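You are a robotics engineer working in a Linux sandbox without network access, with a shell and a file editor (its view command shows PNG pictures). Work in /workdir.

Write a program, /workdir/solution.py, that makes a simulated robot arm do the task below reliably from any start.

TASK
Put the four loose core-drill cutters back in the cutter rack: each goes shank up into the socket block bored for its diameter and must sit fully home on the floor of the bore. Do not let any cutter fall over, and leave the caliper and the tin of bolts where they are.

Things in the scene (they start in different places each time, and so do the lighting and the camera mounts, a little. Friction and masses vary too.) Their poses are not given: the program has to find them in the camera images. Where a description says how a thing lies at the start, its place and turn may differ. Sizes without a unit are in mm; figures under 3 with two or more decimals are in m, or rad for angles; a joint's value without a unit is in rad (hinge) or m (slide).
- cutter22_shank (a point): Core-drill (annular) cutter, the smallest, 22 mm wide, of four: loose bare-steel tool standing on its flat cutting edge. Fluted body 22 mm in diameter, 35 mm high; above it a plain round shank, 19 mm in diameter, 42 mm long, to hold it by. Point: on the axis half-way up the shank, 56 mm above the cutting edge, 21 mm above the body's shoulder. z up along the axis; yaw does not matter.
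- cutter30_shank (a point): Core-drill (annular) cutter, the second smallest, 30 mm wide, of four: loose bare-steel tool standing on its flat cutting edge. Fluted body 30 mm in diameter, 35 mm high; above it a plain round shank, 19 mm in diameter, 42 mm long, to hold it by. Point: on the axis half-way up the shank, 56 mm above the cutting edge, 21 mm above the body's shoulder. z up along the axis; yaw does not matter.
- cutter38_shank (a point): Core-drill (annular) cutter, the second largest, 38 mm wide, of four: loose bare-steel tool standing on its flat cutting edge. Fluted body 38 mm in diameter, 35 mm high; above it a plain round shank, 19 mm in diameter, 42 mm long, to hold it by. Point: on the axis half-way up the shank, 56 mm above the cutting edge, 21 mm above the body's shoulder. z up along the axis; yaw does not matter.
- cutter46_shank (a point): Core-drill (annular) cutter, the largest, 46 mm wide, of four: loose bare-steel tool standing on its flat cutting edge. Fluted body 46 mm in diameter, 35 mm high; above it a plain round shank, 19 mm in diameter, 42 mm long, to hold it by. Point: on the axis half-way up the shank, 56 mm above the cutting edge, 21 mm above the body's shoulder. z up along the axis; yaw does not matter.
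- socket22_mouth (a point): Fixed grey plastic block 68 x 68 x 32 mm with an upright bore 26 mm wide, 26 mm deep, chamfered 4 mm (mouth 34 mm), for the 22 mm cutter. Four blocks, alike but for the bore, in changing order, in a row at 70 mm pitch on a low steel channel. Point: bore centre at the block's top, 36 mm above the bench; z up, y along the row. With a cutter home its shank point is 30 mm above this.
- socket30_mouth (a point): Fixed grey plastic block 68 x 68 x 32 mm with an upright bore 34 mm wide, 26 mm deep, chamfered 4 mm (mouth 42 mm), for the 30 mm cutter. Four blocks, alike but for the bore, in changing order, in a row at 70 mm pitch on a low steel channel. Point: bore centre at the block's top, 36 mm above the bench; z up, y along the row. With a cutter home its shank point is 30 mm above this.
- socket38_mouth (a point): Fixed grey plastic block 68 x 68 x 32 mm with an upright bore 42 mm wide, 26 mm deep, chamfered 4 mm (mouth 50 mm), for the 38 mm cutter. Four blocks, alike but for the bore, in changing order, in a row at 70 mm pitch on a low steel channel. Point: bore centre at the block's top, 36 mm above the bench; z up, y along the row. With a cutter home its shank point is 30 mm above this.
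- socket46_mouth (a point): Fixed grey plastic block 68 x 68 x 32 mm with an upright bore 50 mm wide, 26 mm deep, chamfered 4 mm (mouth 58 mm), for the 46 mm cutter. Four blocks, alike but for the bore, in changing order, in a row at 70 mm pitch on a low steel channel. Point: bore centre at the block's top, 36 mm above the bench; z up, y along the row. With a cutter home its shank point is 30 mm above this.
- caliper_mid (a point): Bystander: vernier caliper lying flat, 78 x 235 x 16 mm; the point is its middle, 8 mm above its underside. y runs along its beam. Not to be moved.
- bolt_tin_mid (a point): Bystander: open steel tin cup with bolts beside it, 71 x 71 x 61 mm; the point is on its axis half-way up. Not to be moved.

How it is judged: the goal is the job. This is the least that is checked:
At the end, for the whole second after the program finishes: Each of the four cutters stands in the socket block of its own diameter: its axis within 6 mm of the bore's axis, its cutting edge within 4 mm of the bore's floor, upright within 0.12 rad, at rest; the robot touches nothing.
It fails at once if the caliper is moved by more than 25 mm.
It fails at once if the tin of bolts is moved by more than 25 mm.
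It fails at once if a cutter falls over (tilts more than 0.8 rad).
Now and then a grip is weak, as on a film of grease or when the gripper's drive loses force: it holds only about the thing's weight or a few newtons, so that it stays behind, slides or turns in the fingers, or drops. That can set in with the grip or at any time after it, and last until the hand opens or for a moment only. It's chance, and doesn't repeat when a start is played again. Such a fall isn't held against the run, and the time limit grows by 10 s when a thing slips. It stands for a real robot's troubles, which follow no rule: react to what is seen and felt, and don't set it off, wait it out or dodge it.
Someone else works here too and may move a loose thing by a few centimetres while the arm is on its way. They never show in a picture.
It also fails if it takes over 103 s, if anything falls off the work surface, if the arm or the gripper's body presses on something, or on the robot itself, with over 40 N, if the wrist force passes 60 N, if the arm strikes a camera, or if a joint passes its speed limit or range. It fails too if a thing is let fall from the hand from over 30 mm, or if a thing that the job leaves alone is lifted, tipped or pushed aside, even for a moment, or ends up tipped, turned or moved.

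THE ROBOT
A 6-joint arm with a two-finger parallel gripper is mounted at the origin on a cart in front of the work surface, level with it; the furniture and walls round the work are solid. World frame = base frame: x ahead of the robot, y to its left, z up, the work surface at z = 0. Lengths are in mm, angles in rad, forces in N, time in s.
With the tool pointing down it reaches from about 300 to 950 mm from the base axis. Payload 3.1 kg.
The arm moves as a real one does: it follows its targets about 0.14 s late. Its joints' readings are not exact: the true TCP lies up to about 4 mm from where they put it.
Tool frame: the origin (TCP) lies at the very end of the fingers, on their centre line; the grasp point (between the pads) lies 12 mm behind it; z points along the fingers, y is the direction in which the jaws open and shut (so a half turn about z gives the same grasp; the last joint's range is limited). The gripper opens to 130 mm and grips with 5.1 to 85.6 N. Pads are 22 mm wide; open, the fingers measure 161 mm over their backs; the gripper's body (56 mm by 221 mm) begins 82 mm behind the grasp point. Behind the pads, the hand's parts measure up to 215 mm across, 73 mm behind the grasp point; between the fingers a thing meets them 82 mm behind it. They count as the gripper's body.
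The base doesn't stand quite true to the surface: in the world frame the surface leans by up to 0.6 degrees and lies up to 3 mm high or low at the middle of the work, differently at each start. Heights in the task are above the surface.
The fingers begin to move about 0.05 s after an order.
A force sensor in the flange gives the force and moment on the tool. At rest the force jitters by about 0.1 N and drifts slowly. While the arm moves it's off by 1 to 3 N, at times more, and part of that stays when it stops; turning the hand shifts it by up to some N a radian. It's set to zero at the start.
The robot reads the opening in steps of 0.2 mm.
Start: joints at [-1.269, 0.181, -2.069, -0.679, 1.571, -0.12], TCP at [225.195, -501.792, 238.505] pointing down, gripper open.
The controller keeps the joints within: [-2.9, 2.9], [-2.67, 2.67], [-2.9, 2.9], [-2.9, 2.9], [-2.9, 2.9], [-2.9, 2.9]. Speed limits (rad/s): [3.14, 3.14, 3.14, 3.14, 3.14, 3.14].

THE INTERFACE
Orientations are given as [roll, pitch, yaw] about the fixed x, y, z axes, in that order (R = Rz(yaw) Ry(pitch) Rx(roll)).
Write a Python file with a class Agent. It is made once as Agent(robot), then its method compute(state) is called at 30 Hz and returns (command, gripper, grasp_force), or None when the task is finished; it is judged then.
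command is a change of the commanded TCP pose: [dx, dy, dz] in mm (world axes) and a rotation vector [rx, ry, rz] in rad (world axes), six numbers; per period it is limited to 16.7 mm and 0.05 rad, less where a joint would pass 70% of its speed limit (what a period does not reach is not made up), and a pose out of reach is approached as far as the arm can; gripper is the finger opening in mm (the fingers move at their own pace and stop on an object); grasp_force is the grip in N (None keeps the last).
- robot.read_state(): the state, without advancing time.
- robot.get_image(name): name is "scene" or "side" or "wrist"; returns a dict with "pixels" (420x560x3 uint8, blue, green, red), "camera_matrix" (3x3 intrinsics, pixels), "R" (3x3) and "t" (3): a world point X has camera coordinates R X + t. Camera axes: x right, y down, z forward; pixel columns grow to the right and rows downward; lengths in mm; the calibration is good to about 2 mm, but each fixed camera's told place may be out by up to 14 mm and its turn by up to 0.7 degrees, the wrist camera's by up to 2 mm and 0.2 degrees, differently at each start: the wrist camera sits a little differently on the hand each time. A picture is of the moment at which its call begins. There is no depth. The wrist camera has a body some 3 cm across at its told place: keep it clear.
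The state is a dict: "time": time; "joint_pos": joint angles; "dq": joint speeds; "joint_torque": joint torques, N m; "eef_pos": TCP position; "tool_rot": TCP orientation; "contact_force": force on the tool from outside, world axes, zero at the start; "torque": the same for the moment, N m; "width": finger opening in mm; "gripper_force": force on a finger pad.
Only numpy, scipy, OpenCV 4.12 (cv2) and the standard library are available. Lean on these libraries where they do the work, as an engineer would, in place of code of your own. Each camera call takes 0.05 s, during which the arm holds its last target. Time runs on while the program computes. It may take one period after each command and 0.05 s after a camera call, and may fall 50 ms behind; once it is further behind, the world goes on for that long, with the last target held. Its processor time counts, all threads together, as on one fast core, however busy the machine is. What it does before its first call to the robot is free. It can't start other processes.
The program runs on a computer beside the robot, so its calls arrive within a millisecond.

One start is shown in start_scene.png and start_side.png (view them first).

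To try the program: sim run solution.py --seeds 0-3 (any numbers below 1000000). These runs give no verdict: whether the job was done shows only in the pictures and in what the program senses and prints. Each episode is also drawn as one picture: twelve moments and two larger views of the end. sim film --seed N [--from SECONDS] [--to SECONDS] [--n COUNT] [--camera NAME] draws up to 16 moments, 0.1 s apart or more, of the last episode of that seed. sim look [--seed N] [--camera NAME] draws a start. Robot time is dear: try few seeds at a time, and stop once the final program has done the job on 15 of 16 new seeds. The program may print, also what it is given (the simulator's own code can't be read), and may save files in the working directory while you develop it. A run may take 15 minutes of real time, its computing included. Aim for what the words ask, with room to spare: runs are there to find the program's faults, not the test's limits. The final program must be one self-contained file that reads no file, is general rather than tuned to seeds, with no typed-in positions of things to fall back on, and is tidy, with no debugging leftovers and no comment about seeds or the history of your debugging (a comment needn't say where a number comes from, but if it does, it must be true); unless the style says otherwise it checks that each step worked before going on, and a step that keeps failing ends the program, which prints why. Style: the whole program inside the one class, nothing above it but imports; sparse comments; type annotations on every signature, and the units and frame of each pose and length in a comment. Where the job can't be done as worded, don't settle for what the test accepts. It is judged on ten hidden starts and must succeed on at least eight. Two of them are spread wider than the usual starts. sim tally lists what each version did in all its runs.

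View /workdir/start_scene.png

View /workdir/start_side.png

```bash
cd /workdir; ls -la; sim --help; nproc; python3 -c "import cv2,scipy,numpy;print(cv2.__version__,scipy.__version__,numpy.__version__)"
```

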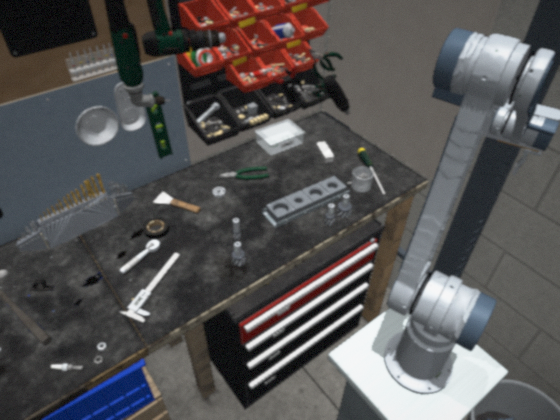

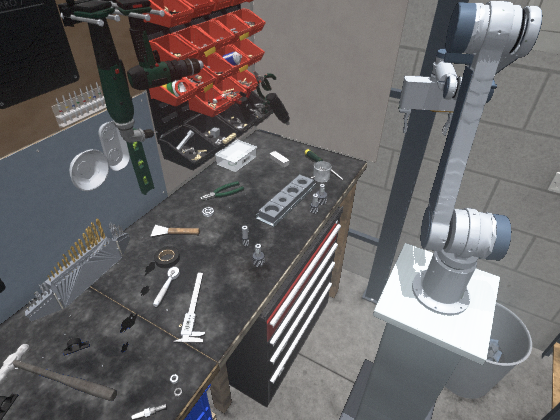

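```text
total 808
drwxr-xr-x  3 agent agent   4096 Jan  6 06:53 .
drwxr-xr-x 23 root  root    4096 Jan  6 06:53 ..
drwxr-xr-x  2 agent agent   4096 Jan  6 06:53 pics
-rw-r--r--  1 agent agent 397176 Jan  1  1970 start_scene.png
-rw-r--r--  1 agent agent 413961 Jan  1  1970 start_side.png
usage: sim [-h] {run,look,film,tally} ...

positional arguments:
  {run,look,film,tally}

options:
  -h, --help            show this help message and exit
4
4.12.0 1.16.1 2.3.5
```

```bash
cd /workdir; sim run --help; sim look --help; sim film --help; ls pics
cat > probe.py <<'E'
import numpy as np, cv2
np.set_printoptions(precision=3,suppress=True)
class Agent:
    def __init__(s,robot):
        s.r=robot
    def compute(s,st):
        print(st)
        for n in ("scene","side","wrist"):
            im=s.r.get_image(n)
            print(n,im['camera_matrix'],im['R'],im['t'],-im['R'].T@im['t'], im.keys())
            cv2.imwrite(f"p_{n}.png",im['pixels'])
        return None
E
sim run probe.py --seeds 0
```

```text
usage: sim run [-h] [--seeds SEEDS] [--film] program

positional arguments:
  program

options:
  -h, --help     show this help message and exit
  --seeds SEEDS
  --film
usage: sim look [-h] [--seed SEED] [--camera CAMERA]

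options:
  -h, --help       show this help message and exit
  --seed SEED
  --camera CAMERA
usage: sim film [-h] [--seed SEED] [--from START] [--to STOP] [--n N]
                [--camera CAMERA]

options:
  -h, --help       show this help message and exit
  --seed SEED
  --from START
  --to STOP
  --n N
  --camera CAMERA
seed 0: ran (1.45 s)
  peaks (forces smoothed over 0.04 s; joint_speed as a share of its limit): {'wrist_N': 0.37, 'joint_speed': 0.0}
  printed:
    {'time': 0.0, 'joint_pos': array([-1.268,  0.185, -2.073, -0.677,  1.571, -0.12 ]), 'dq': array([ 0.002,  0.001, -0.005,  0.001, -0.003, -0.   ]), 'joint_torque': array([ -0.054, -21.77 ,  14.61 ,  -4.366,   0.276,   0.001]), 'eef_pos': array([ 225.127, -499.044,  233.934]), 'tool_rot': array([-3.14 ,  0.011, -1.148]), 'contact_force': array([0., 0., 0.]), 'torque': array([-0.   , -0.001,  0.   ]), 'gripper_force': 0.0, 'width': 130.38}
    scene [[447.009   0.    277.946]
     [  0.    447.009 209.526]
     [  0.      0.      1.   ]] [[-0.634 -0.773 -0.026]
     [-0.534  0.462 -0.708]
     [ 0.559 -0.435 -0.705]] [ 334.789  355.479 1088.211] [-206.797  568.194 1028.126] dict_keys(['pixels', 'camera_matrix', 'R', 't'])
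    side [[382.371   0.    276.457]
     [  0.    382.371 207.441]
     [  0.      0.      1.   ]] [[-0.859 -0.512 -0.011]
     [-0.315  0.545 -0.777]
     [ 0.404 -0.663 -0.63 ]] [ 484.115  237.942 1121.901] [ 37.144 862.725 896.645] dict_keys(['pixels', 'camera_matrix', 'R', 't'])
    wrist [[381.649   0.    273.258]
     [  0.    381.649 212.115]
     [  0.      0.      1.   ]] [[-0.912 -0.41  -0.001]
     [-0.398  0.883  0.251]
     [-0.102  0.229 -0.968]] [ -1.629 498.773 554.602] [ 253.279 -568.065  411.718] dict_keys(['pixels', 'camera_matrix', 'R', 't'])
1 run
```

```bash
cd /workdir; ls pics; for s in 1 2 3 4 5 6; do sim look --seed $s --camera side; done; ls pics
```

View /workdir/p_wrist.png

```text
picture: /workdir/pics/look_1.png
picture: /workdir/pics/look_2.png
picture: /workdir/pics/look_3.png
picture: /workdir/pics/look_4.png
picture: /workdir/pics/look_5.png
picture: /workdir/pics/look_6.png
look_1.png
look_2.png
look_3.png
look_4.png
look_5.png
look_6.png
```

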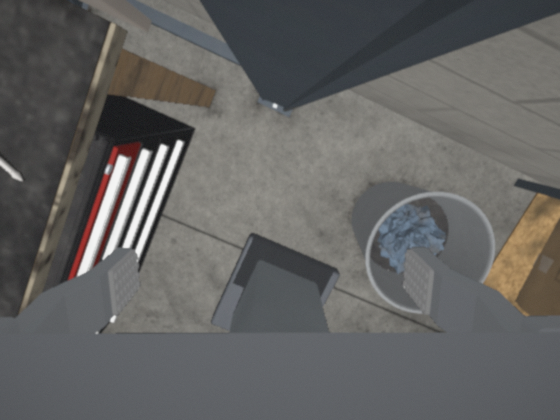

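```bash
cd /workdir; python3 -c "
import cv2,numpy as np
ims=[cv2.imread(f'pics/look_{i}.png') for i in range(1,7)]
print(ims[0].shape)
cv2.imwrite('m.png',np.vstack([np.hstack(ims[:3]),np.hstack(ims[3:])]))"
```

View /workdir/m.png

```text
(420, 560, 3)
```

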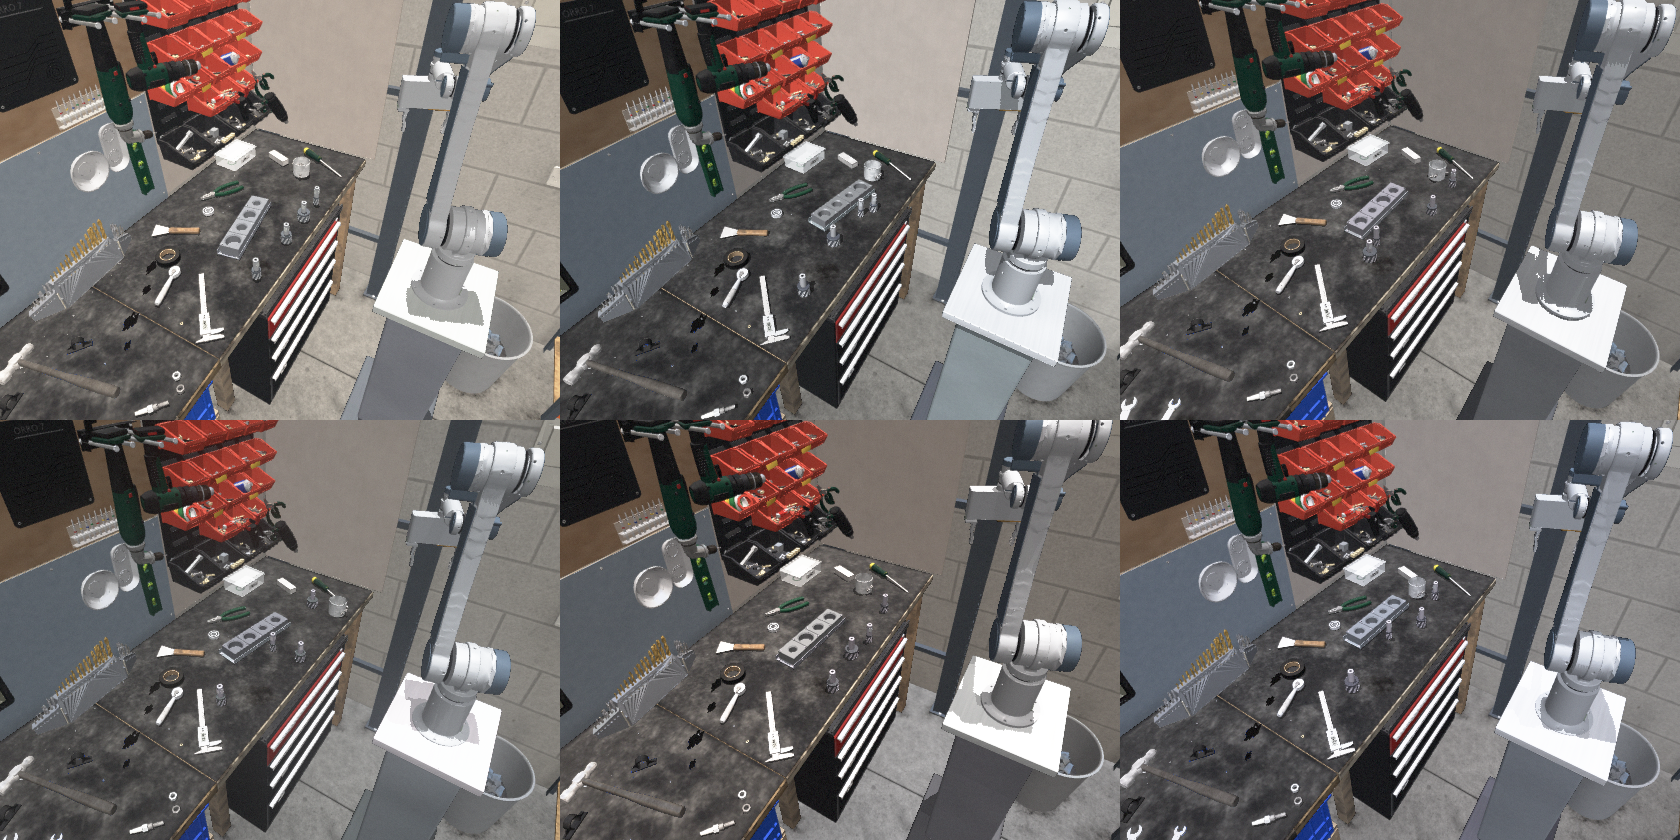

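```bash
cd /workdir; cat > rect.py <<'E'
import cv2,numpy as np
K=np.array([[382.371,0,276.457],[0,382.371,207.441],[0,0,1]]);R=np.array([[-0.859,-0.512,-0.011],[-0.315,0.545,-0.777],[0.404,-0.663,-0.63]]);t=np.array([484.115,237.942,1121.901])
out=[]
for f in ['p_side.png']+[f'pics/look_{i}.png' for i in range(1,6)]:
    im=cv2.imread(f)
    # u -> -y , v -> -x
    s=1.5
    A=np.array([[0,-s,1000],[-s,0,600],[0,0,1.]])
    H=K@np.c_[R[:,0],R[:,1],t]@A
    o=cv2.warpPerspective(im,H,(800,450),flags=cv2.WARP_INVERSE_MAP|cv2.INTER_CUBIC)
    for x in range(400,1000,100):
        cv2.line(o,(0,int((1000-x)/s)),(800,int((1000-x)/s)),(0,90,0));cv2.putText(o,str(x),(0,int((1000-x)/s)),0,.4,(0,255,255))
    for y in range(-500,600,100):
        cv2.line(o,(int((600-y)/s),0),(int((600-y)/s),450),(0,90,0));cv2.putText(o,str(y),(int((600-y)/s),440),0,.4,(0,255,255))
    out.append(o)
cv2.imwrite('m.png',np.vstack([np.hstack(out[i:i+2]) for i in (0,2,4)]))
E
python3 rect.py
```

View /workdir/m.png

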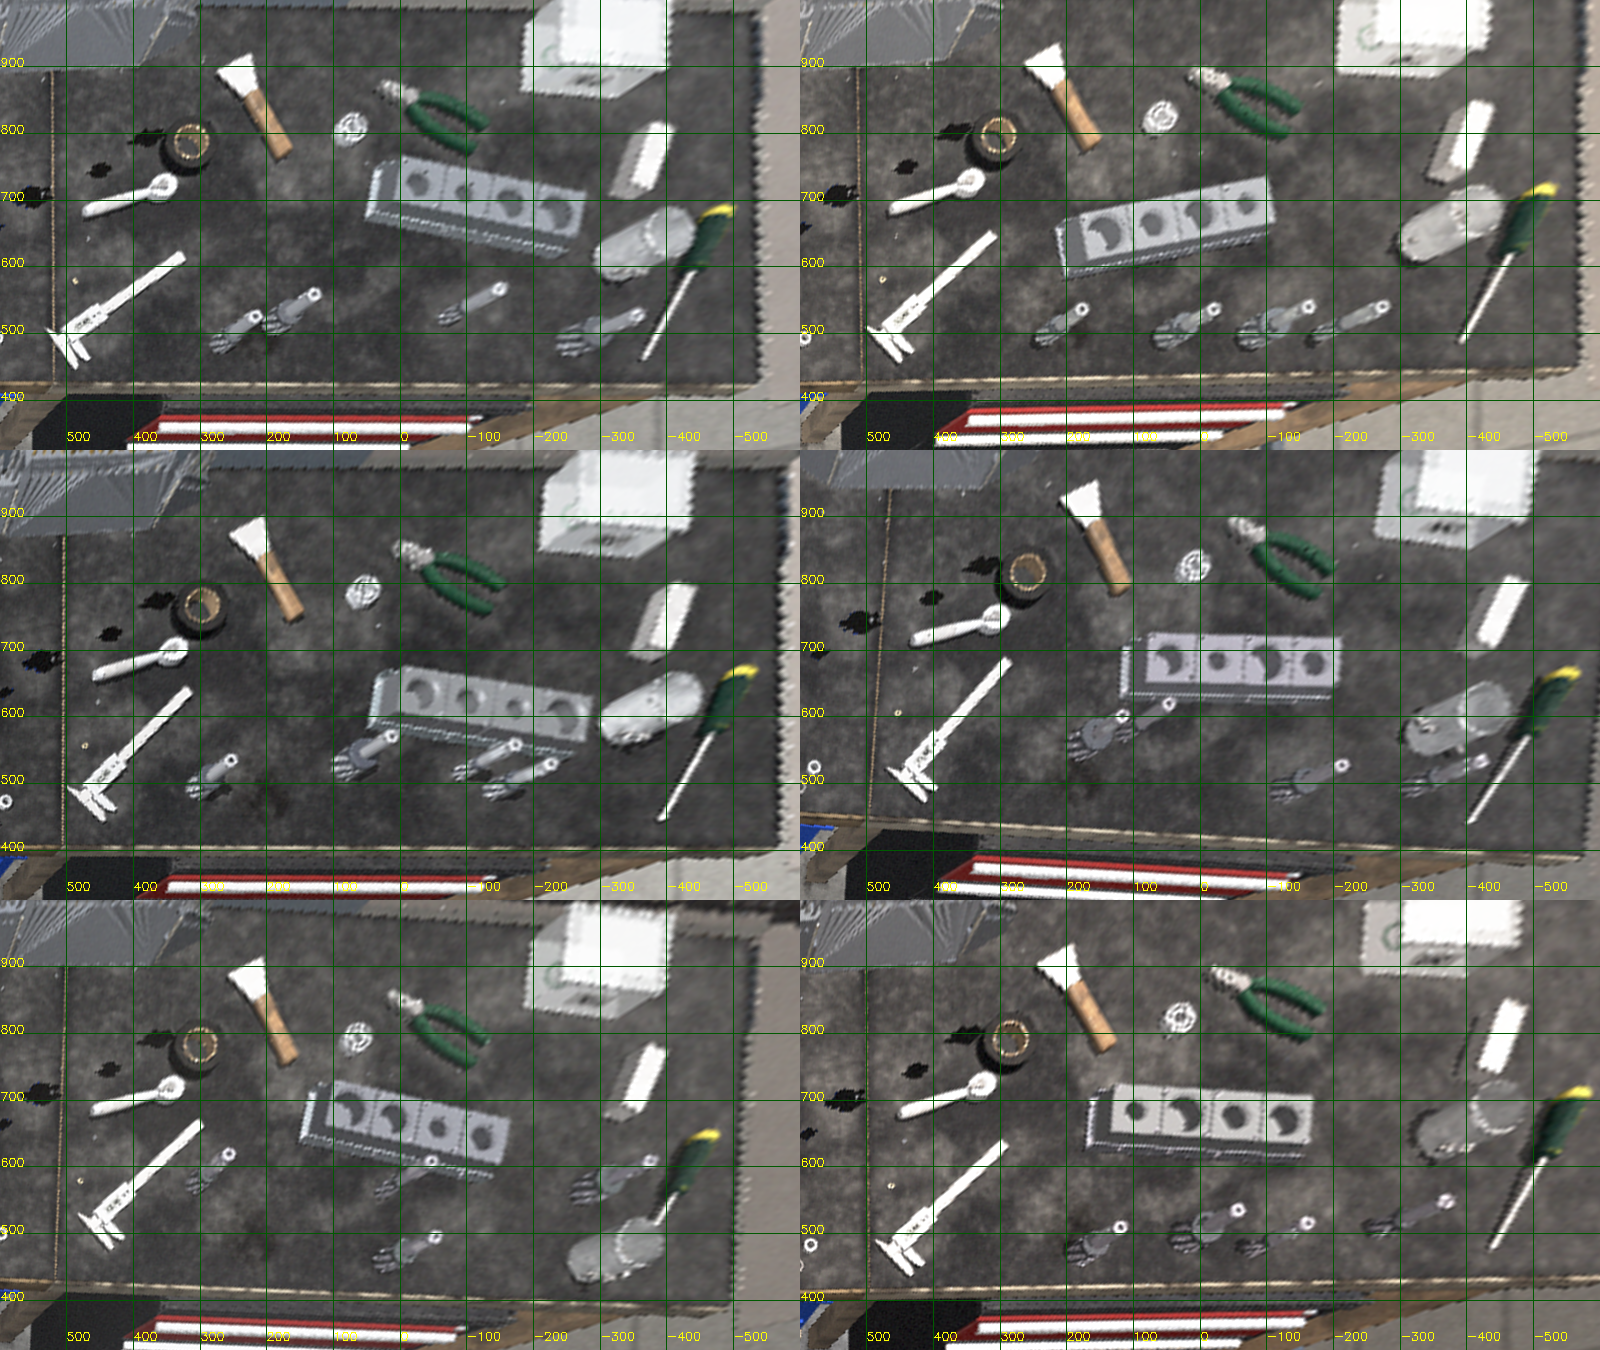

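```bash
cd /workdir; mkdir -p data; cat > probe.py <<'E'
import numpy as np, cv2, pickle, time
from scipy.spatial.transform import Rotation as Rot
np.set_printoptions(precision=3,suppress=True)
class Agent:
    def __init__(s,robot):
        s.r=robot; s.g=None; s.log=[]; s.ims=[]; s.w=130
    def compute(s,st):
        s.st=st
        s.log.append((st, None if s.g is None else s.p.copy()))
        if s.g is None:
            s.p=np.array(st['eef_pos'],float); s.R=Rot.from_euler('xyz',st['tool_rot']); s.g=s.main()
        return next(s.g,None)
    def move(s,p,yaw,v=350):
        p=np.array(p,float);R=Rot.from_euler('xyz',[np.pi,0,yaw]);p0=s.p.copy();R0=s.R
        rv=(R*R0.inv()).as_rotvec()
        T=max(np.linalg.norm(p-p0)/v*1.5,np.linalg.norm(rv)/1.2*1.5,.5);n=int(T*30)
        for i in range(1,n+1):
            u=i/n;u=u*u*(3-2*u)
            q=p0+u*(p-p0);Q=Rot.from_rotvec(rv*u)*R0
            c=np.r_[q-s.p,(Q*s.R.inv()).as_rotvec()];s.p=q;s.R=Q
            yield c,s.w,20
        for i in range(12): yield np.zeros(6),s.w,20
    def snap(s):
        st=s.r.read_state();im=s.r.get_image('wrist');s.ims.append((st,im))
        print(round(st['time'],2),s.p,st['eef_pos'],st['tool_rot'],st['contact_force'],st['joint_pos'])
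    def main(s):
        fixed={n:s.r.get_image(n) for n in ('scene','side')}
        for p,yaw in [((530,-260,230),0),((530,-90,230),0),((530,90,230),0),((530,260,230),0),((620,100,130),0),((620,-100,130),0),((500,-200,120),0),((500,0,120),0),((500,200,120),0)]:
            yield from s.move(p,yaw); s.snap()
        pickle.dump((fixed,s.ims,s.log),open(f'data/s_{time.time():.3f}.pkl','wb'))
E
sim run probe.py --seeds 0-3; ls data
cat > show.py <<'E'
import pickle,sys,cv2,numpy as np
f,ims,log=pickle.load(open(sys.argv[1],'rb'))
I=[i['pixels'] for s,i in ims]
cv2.imwrite('m.png',np.vstack([np.hstack(I[i:i+3]) for i in (0,3,6)]))
E
python3 show.py data/$(ls data|head -1)
```

View /workdir/m.png

```text
seed 0: ran (13.28 s)
  peaks (forces smoothed over 0.04 s; joint_speed as a share of its limit): {'wrist_N': 3.5, 'joint_speed': 0.22}
  printed:
    2.13 [ 530. -260.  230.] [ 529.962 -262.57   234.54 ] [ 3.141 -0.011 -0.001] [-5.633 -1.843 -0.612] [-0.574  0.262 -1.979 -0.679  1.576 -0.573]
    3.28 [530. -90. 230.] [530.249 -92.706 234.46 ] [ 3.141 -0.01  -0.002] [-5.278 -2.611 -0.159] [-0.297  0.163 -2.114 -0.717  1.573 -0.295]
    4.5 [530.  90. 230.] [529.849  87.198 234.681] [ 3.141 -0.011 -0.002] [-5.548 -2.592 -0.382] [ 0.041  0.16  -2.118 -0.719  1.569  0.043]
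    5.65 [530. 260. 230.] [530.026 257.138 234.58 ] [ 3.141 -0.01  -0.002] [-5.861 -2.592  0.01 ] [ 0.341  0.258 -1.984 -0.681  1.566  0.343]
    6.97 [620. 100. 130.] [619.9    97.538 134.777] [ 3.14  -0.011 -0.   ] [-6.321 -2.05  -0.035] [ 0.052  0.488 -2.003 -0.931  1.568  0.052]
    8.25 [ 620. -100.  130.] [ 620.103 -102.475  134.7  ] [ 3.14  -0.011 -0.   ] [-5.72  -2.303  0.421] [-0.269  0.49  -2.001 -0.931  1.572 -0.269]
    9.37 [ 500. -200.  120.] [ 500.33  -202.733  124.449] [ 3.14  -0.01  -0.001] [-4.979 -2.006  0.053] [-0.509  0.39  -2.259 -1.088  1.574 -0.508]
    10.65 [500.   0. 120.] [500.144  -2.494 124.706] [ 3.142 -0.011 -0.002] [-5.408 -2.143  0.077] [-0.138  0.338 -2.367 -1.145  1.572 -0.136]
    11.93 [500. 200. 120.] [499.843 197.127 124.715] [ 3.141 -0.011 -0.002] [-4.938 -2.516 -0.159] [ 0.254  0.386 -2.266 -1.092  1.567  0.256]
seed 1: ran (13.32 s)
  peaks (forces smoothed over 0.04 s; joint_speed as a share of its limit): {'wrist_N': 3.68, 'joint_speed': 0.22}
  printed:
    2.17 [ 530. -260.  230.] [ 531.405 -262.767  234.554] [ 3.14  -0.009  0.001] [ 1.393  4.023 -0.149] [-0.572  0.265 -1.974 -0.676  1.574 -0.574]
    3.32 [530. -90. 230.] [532.136 -92.386 234.462] [ 3.141 -0.01   0.001] [1.302 4.042 0.258] [-0.295  0.167 -2.11  -0.715  1.573 -0.296]
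    4.53 [530.  90. 230.] [531.916  88.139 234.707] [-3.14  -0.012  0.001] [ 1.046  3.7   -0.18 ] [ 0.041  0.164 -2.113 -0.718  1.572  0.04 ]
    5.68 [530. 260. 230.] [532.074 257.972 234.597] [-3.14  -0.011  0.001] [1.177 3.592 0.308] [ 0.341  0.262 -1.979 -0.681  1.569  0.339]
    7.0 [620. 100. 130.] [622.04   97.816 134.792] [-3.141 -0.011  0.002] [1.77  4.371 0.408] [ 0.051  0.491 -1.997 -0.929  1.571  0.049]
    8.28 [ 620. -100.  130.] [ 622.126 -101.895  134.715] [-3.141 -0.011  0.002] [1.419 4.49  0.654] [-0.269  0.492 -1.995 -0.928  1.575 -0.271]
    9.4 [ 500. -200.  120.] [ 502.412 -201.885  124.471] [-3.14  -0.011  0.002] [1.622 4.362 0.185] [-0.507  0.392 -2.255 -1.084  1.577 -0.509]
    10.68 [500.   0. 120.] [502.13   -2.009 124.721] [-3.141 -0.011  0.001] [1.631 3.682 0.393] [-0.137  0.34  -2.362 -1.142  1.573 -0.137]
    11.97 [500. 200. 120.] [501.872 198.044 124.723] [-3.139 -0.011  0.001] [1.636 3.165 0.119] [ 0.254  0.389 -2.261 -1.091  1.57   0.253]
seed 2: ran (13.28 s)
  peaks (forces smoothed over 0.04 s; joint_speed as a share of its limit): {'wrist_N': 3.4, 'joint_speed': 0.22}; upsets: ['cutter22 was moved 19 mm at 7.5 s']
  printed:
    2.13 [ 530. -260.  230.] [ 530.219 -262.488  234.551] [ 3.139 -0.011  0.   ] [-0.249  1.114  0.14 ] [-0.573  0.262 -1.979 -0.681  1.575 -0.573]
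    3.28 [530. -90. 230.] [530.555 -92.514 234.469] [ 3.139 -0.01  -0.   ] [0.247 0.464 0.394] [-0.296  0.164 -2.114 -0.717  1.571 -0.295]
    4.5 [530.  90. 230.] [530.151  87.355 234.696] [ 3.139 -0.011 -0.001] [0.604 1.474 0.696] [ 0.042  0.161 -2.117 -0.718  1.568  0.042]
    5.65 [530. 260. 230.] [530.332 257.306 234.601] [ 3.139 -0.01  -0.   ] [-0.389  1.036  0.15 ] [ 0.342  0.259 -1.982 -0.679  1.565  0.342]
    6.97 [620. 100. 130.] [620.188  97.851 134.795] [ 3.138 -0.011  0.002] [-0.034  1.095  0.32 ] [ 0.053  0.489 -2.002 -0.93   1.566  0.051]
    8.25 [ 620. -100.  130.] [ 620.443 -102.112  134.717] [ 3.138 -0.011  0.001] [-0.343  1.426  0.381] [-0.268  0.49  -2.    -0.931  1.57  -0.269]
    9.37 [ 500. -200.  120.] [ 500.672 -202.465  124.471] [ 3.138 -0.01   0.001] [-0.105  1.079  0.102] [-0.508  0.39  -2.259 -1.089  1.573 -0.508]
    10.65 [500.   0. 120.] [500.443  -2.464 124.719] [ 3.14  -0.011 -0.001] [-0.103  0.609 -0.028] [-0.137  0.338 -2.367 -1.145  1.57  -0.136]
    11.93 [500. 200. 120.] [500.142 197.317 124.735] [ 3.139 -0.011 -0.   ] [0.351 0.763 0.698] [ 0.255  0.387 -2.265 -1.09   1.566  0.255]
seed 3: ran (13.28 s)
  peaks (forces smoothed over 0.04 s; joint_speed as a share of its limit): {'wrist_N': 3.21, 'joint_speed': 0.22}; upsets: ['cutter22 was moved 25 mm at 3.7 s']
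  printed:
    2.13 [ 530. -260.  230.] [ 529.997 -262.56   234.537] [ 3.138 -0.01   0.   ] [-1.431 -0.575 -0.942] [-0.573  0.262 -1.979 -0.681  1.574 -0.573]
    3.28 [530. -90. 230.] [530.354 -92.556 234.46 ] [ 3.138 -0.01  -0.   ] [-1.    -0.733 -0.39 ] [-0.295  0.163 -2.114 -0.717  1.571 -0.295]
    4.5 [530.  90. 230.] [529.942  87.318 234.684] [ 3.138 -0.011 -0.   ] [-1.976 -0.631 -0.057] [ 0.042  0.161 -2.117 -0.718  1.567  0.043]
    5.65 [530. 260. 230.] [530.144 257.24  234.59 ] [ 3.138 -0.01  -0.   ] [-0.637 -0.4   -0.445] [ 0.342  0.259 -1.982 -0.679  1.564  0.343]
    6.97 [620. 100. 130.] [620.091  97.179 134.787] [ 3.137 -0.01   0.   ] [-1.738  0.057 -0.324] [ 0.052  0.489 -2.002 -0.93   1.566  0.052]
    8.25 [ 620. -100.  130.] [ 620.205 -102.378  134.711] [ 3.137 -0.011  0.001] [-1.31   0.083 -0.55 ] [-0.268  0.49  -2.001 -0.931  1.569 -0.269]
    9.37 [ 500. -200.  120.] [ 500.467 -202.539  124.46 ] [ 3.138 -0.01   0.   ] [-1.675 -0.076 -0.433] [-0.508  0.39  -2.26  -1.09   1.572 -0.508]
    10.65 [500.   0. 120.] [500.243  -2.372 124.707] [ 3.139 -0.011 -0.001] [-1.881 -0.107 -0.715] [-0.136  0.338 -2.367 -1.145  1.57  -0.135]
    11.93 [500. 200. 120.] [499.943 197.261 124.716] [ 3.138 -0.011 -0.   ] [-1.033 -0.372 -0.713] [ 0.256  0.386 -2.265 -1.09   1.565  0.256]
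seed 0 drawn, picture: /workdir/pics/film_5_0.png
seed 1 drawn, picture: /workdir/pics/film_5_1.png
seed 2 drawn, picture: /workdir/pics/film_5_2.png
seed 3 drawn, picture: /workdir/pics/film_5_3.png
4 run
s_1799218619.710.pkl
s_1799218620.222.pkl
s_1799218621.150.pkl
s_1799218621.170.pkl
```

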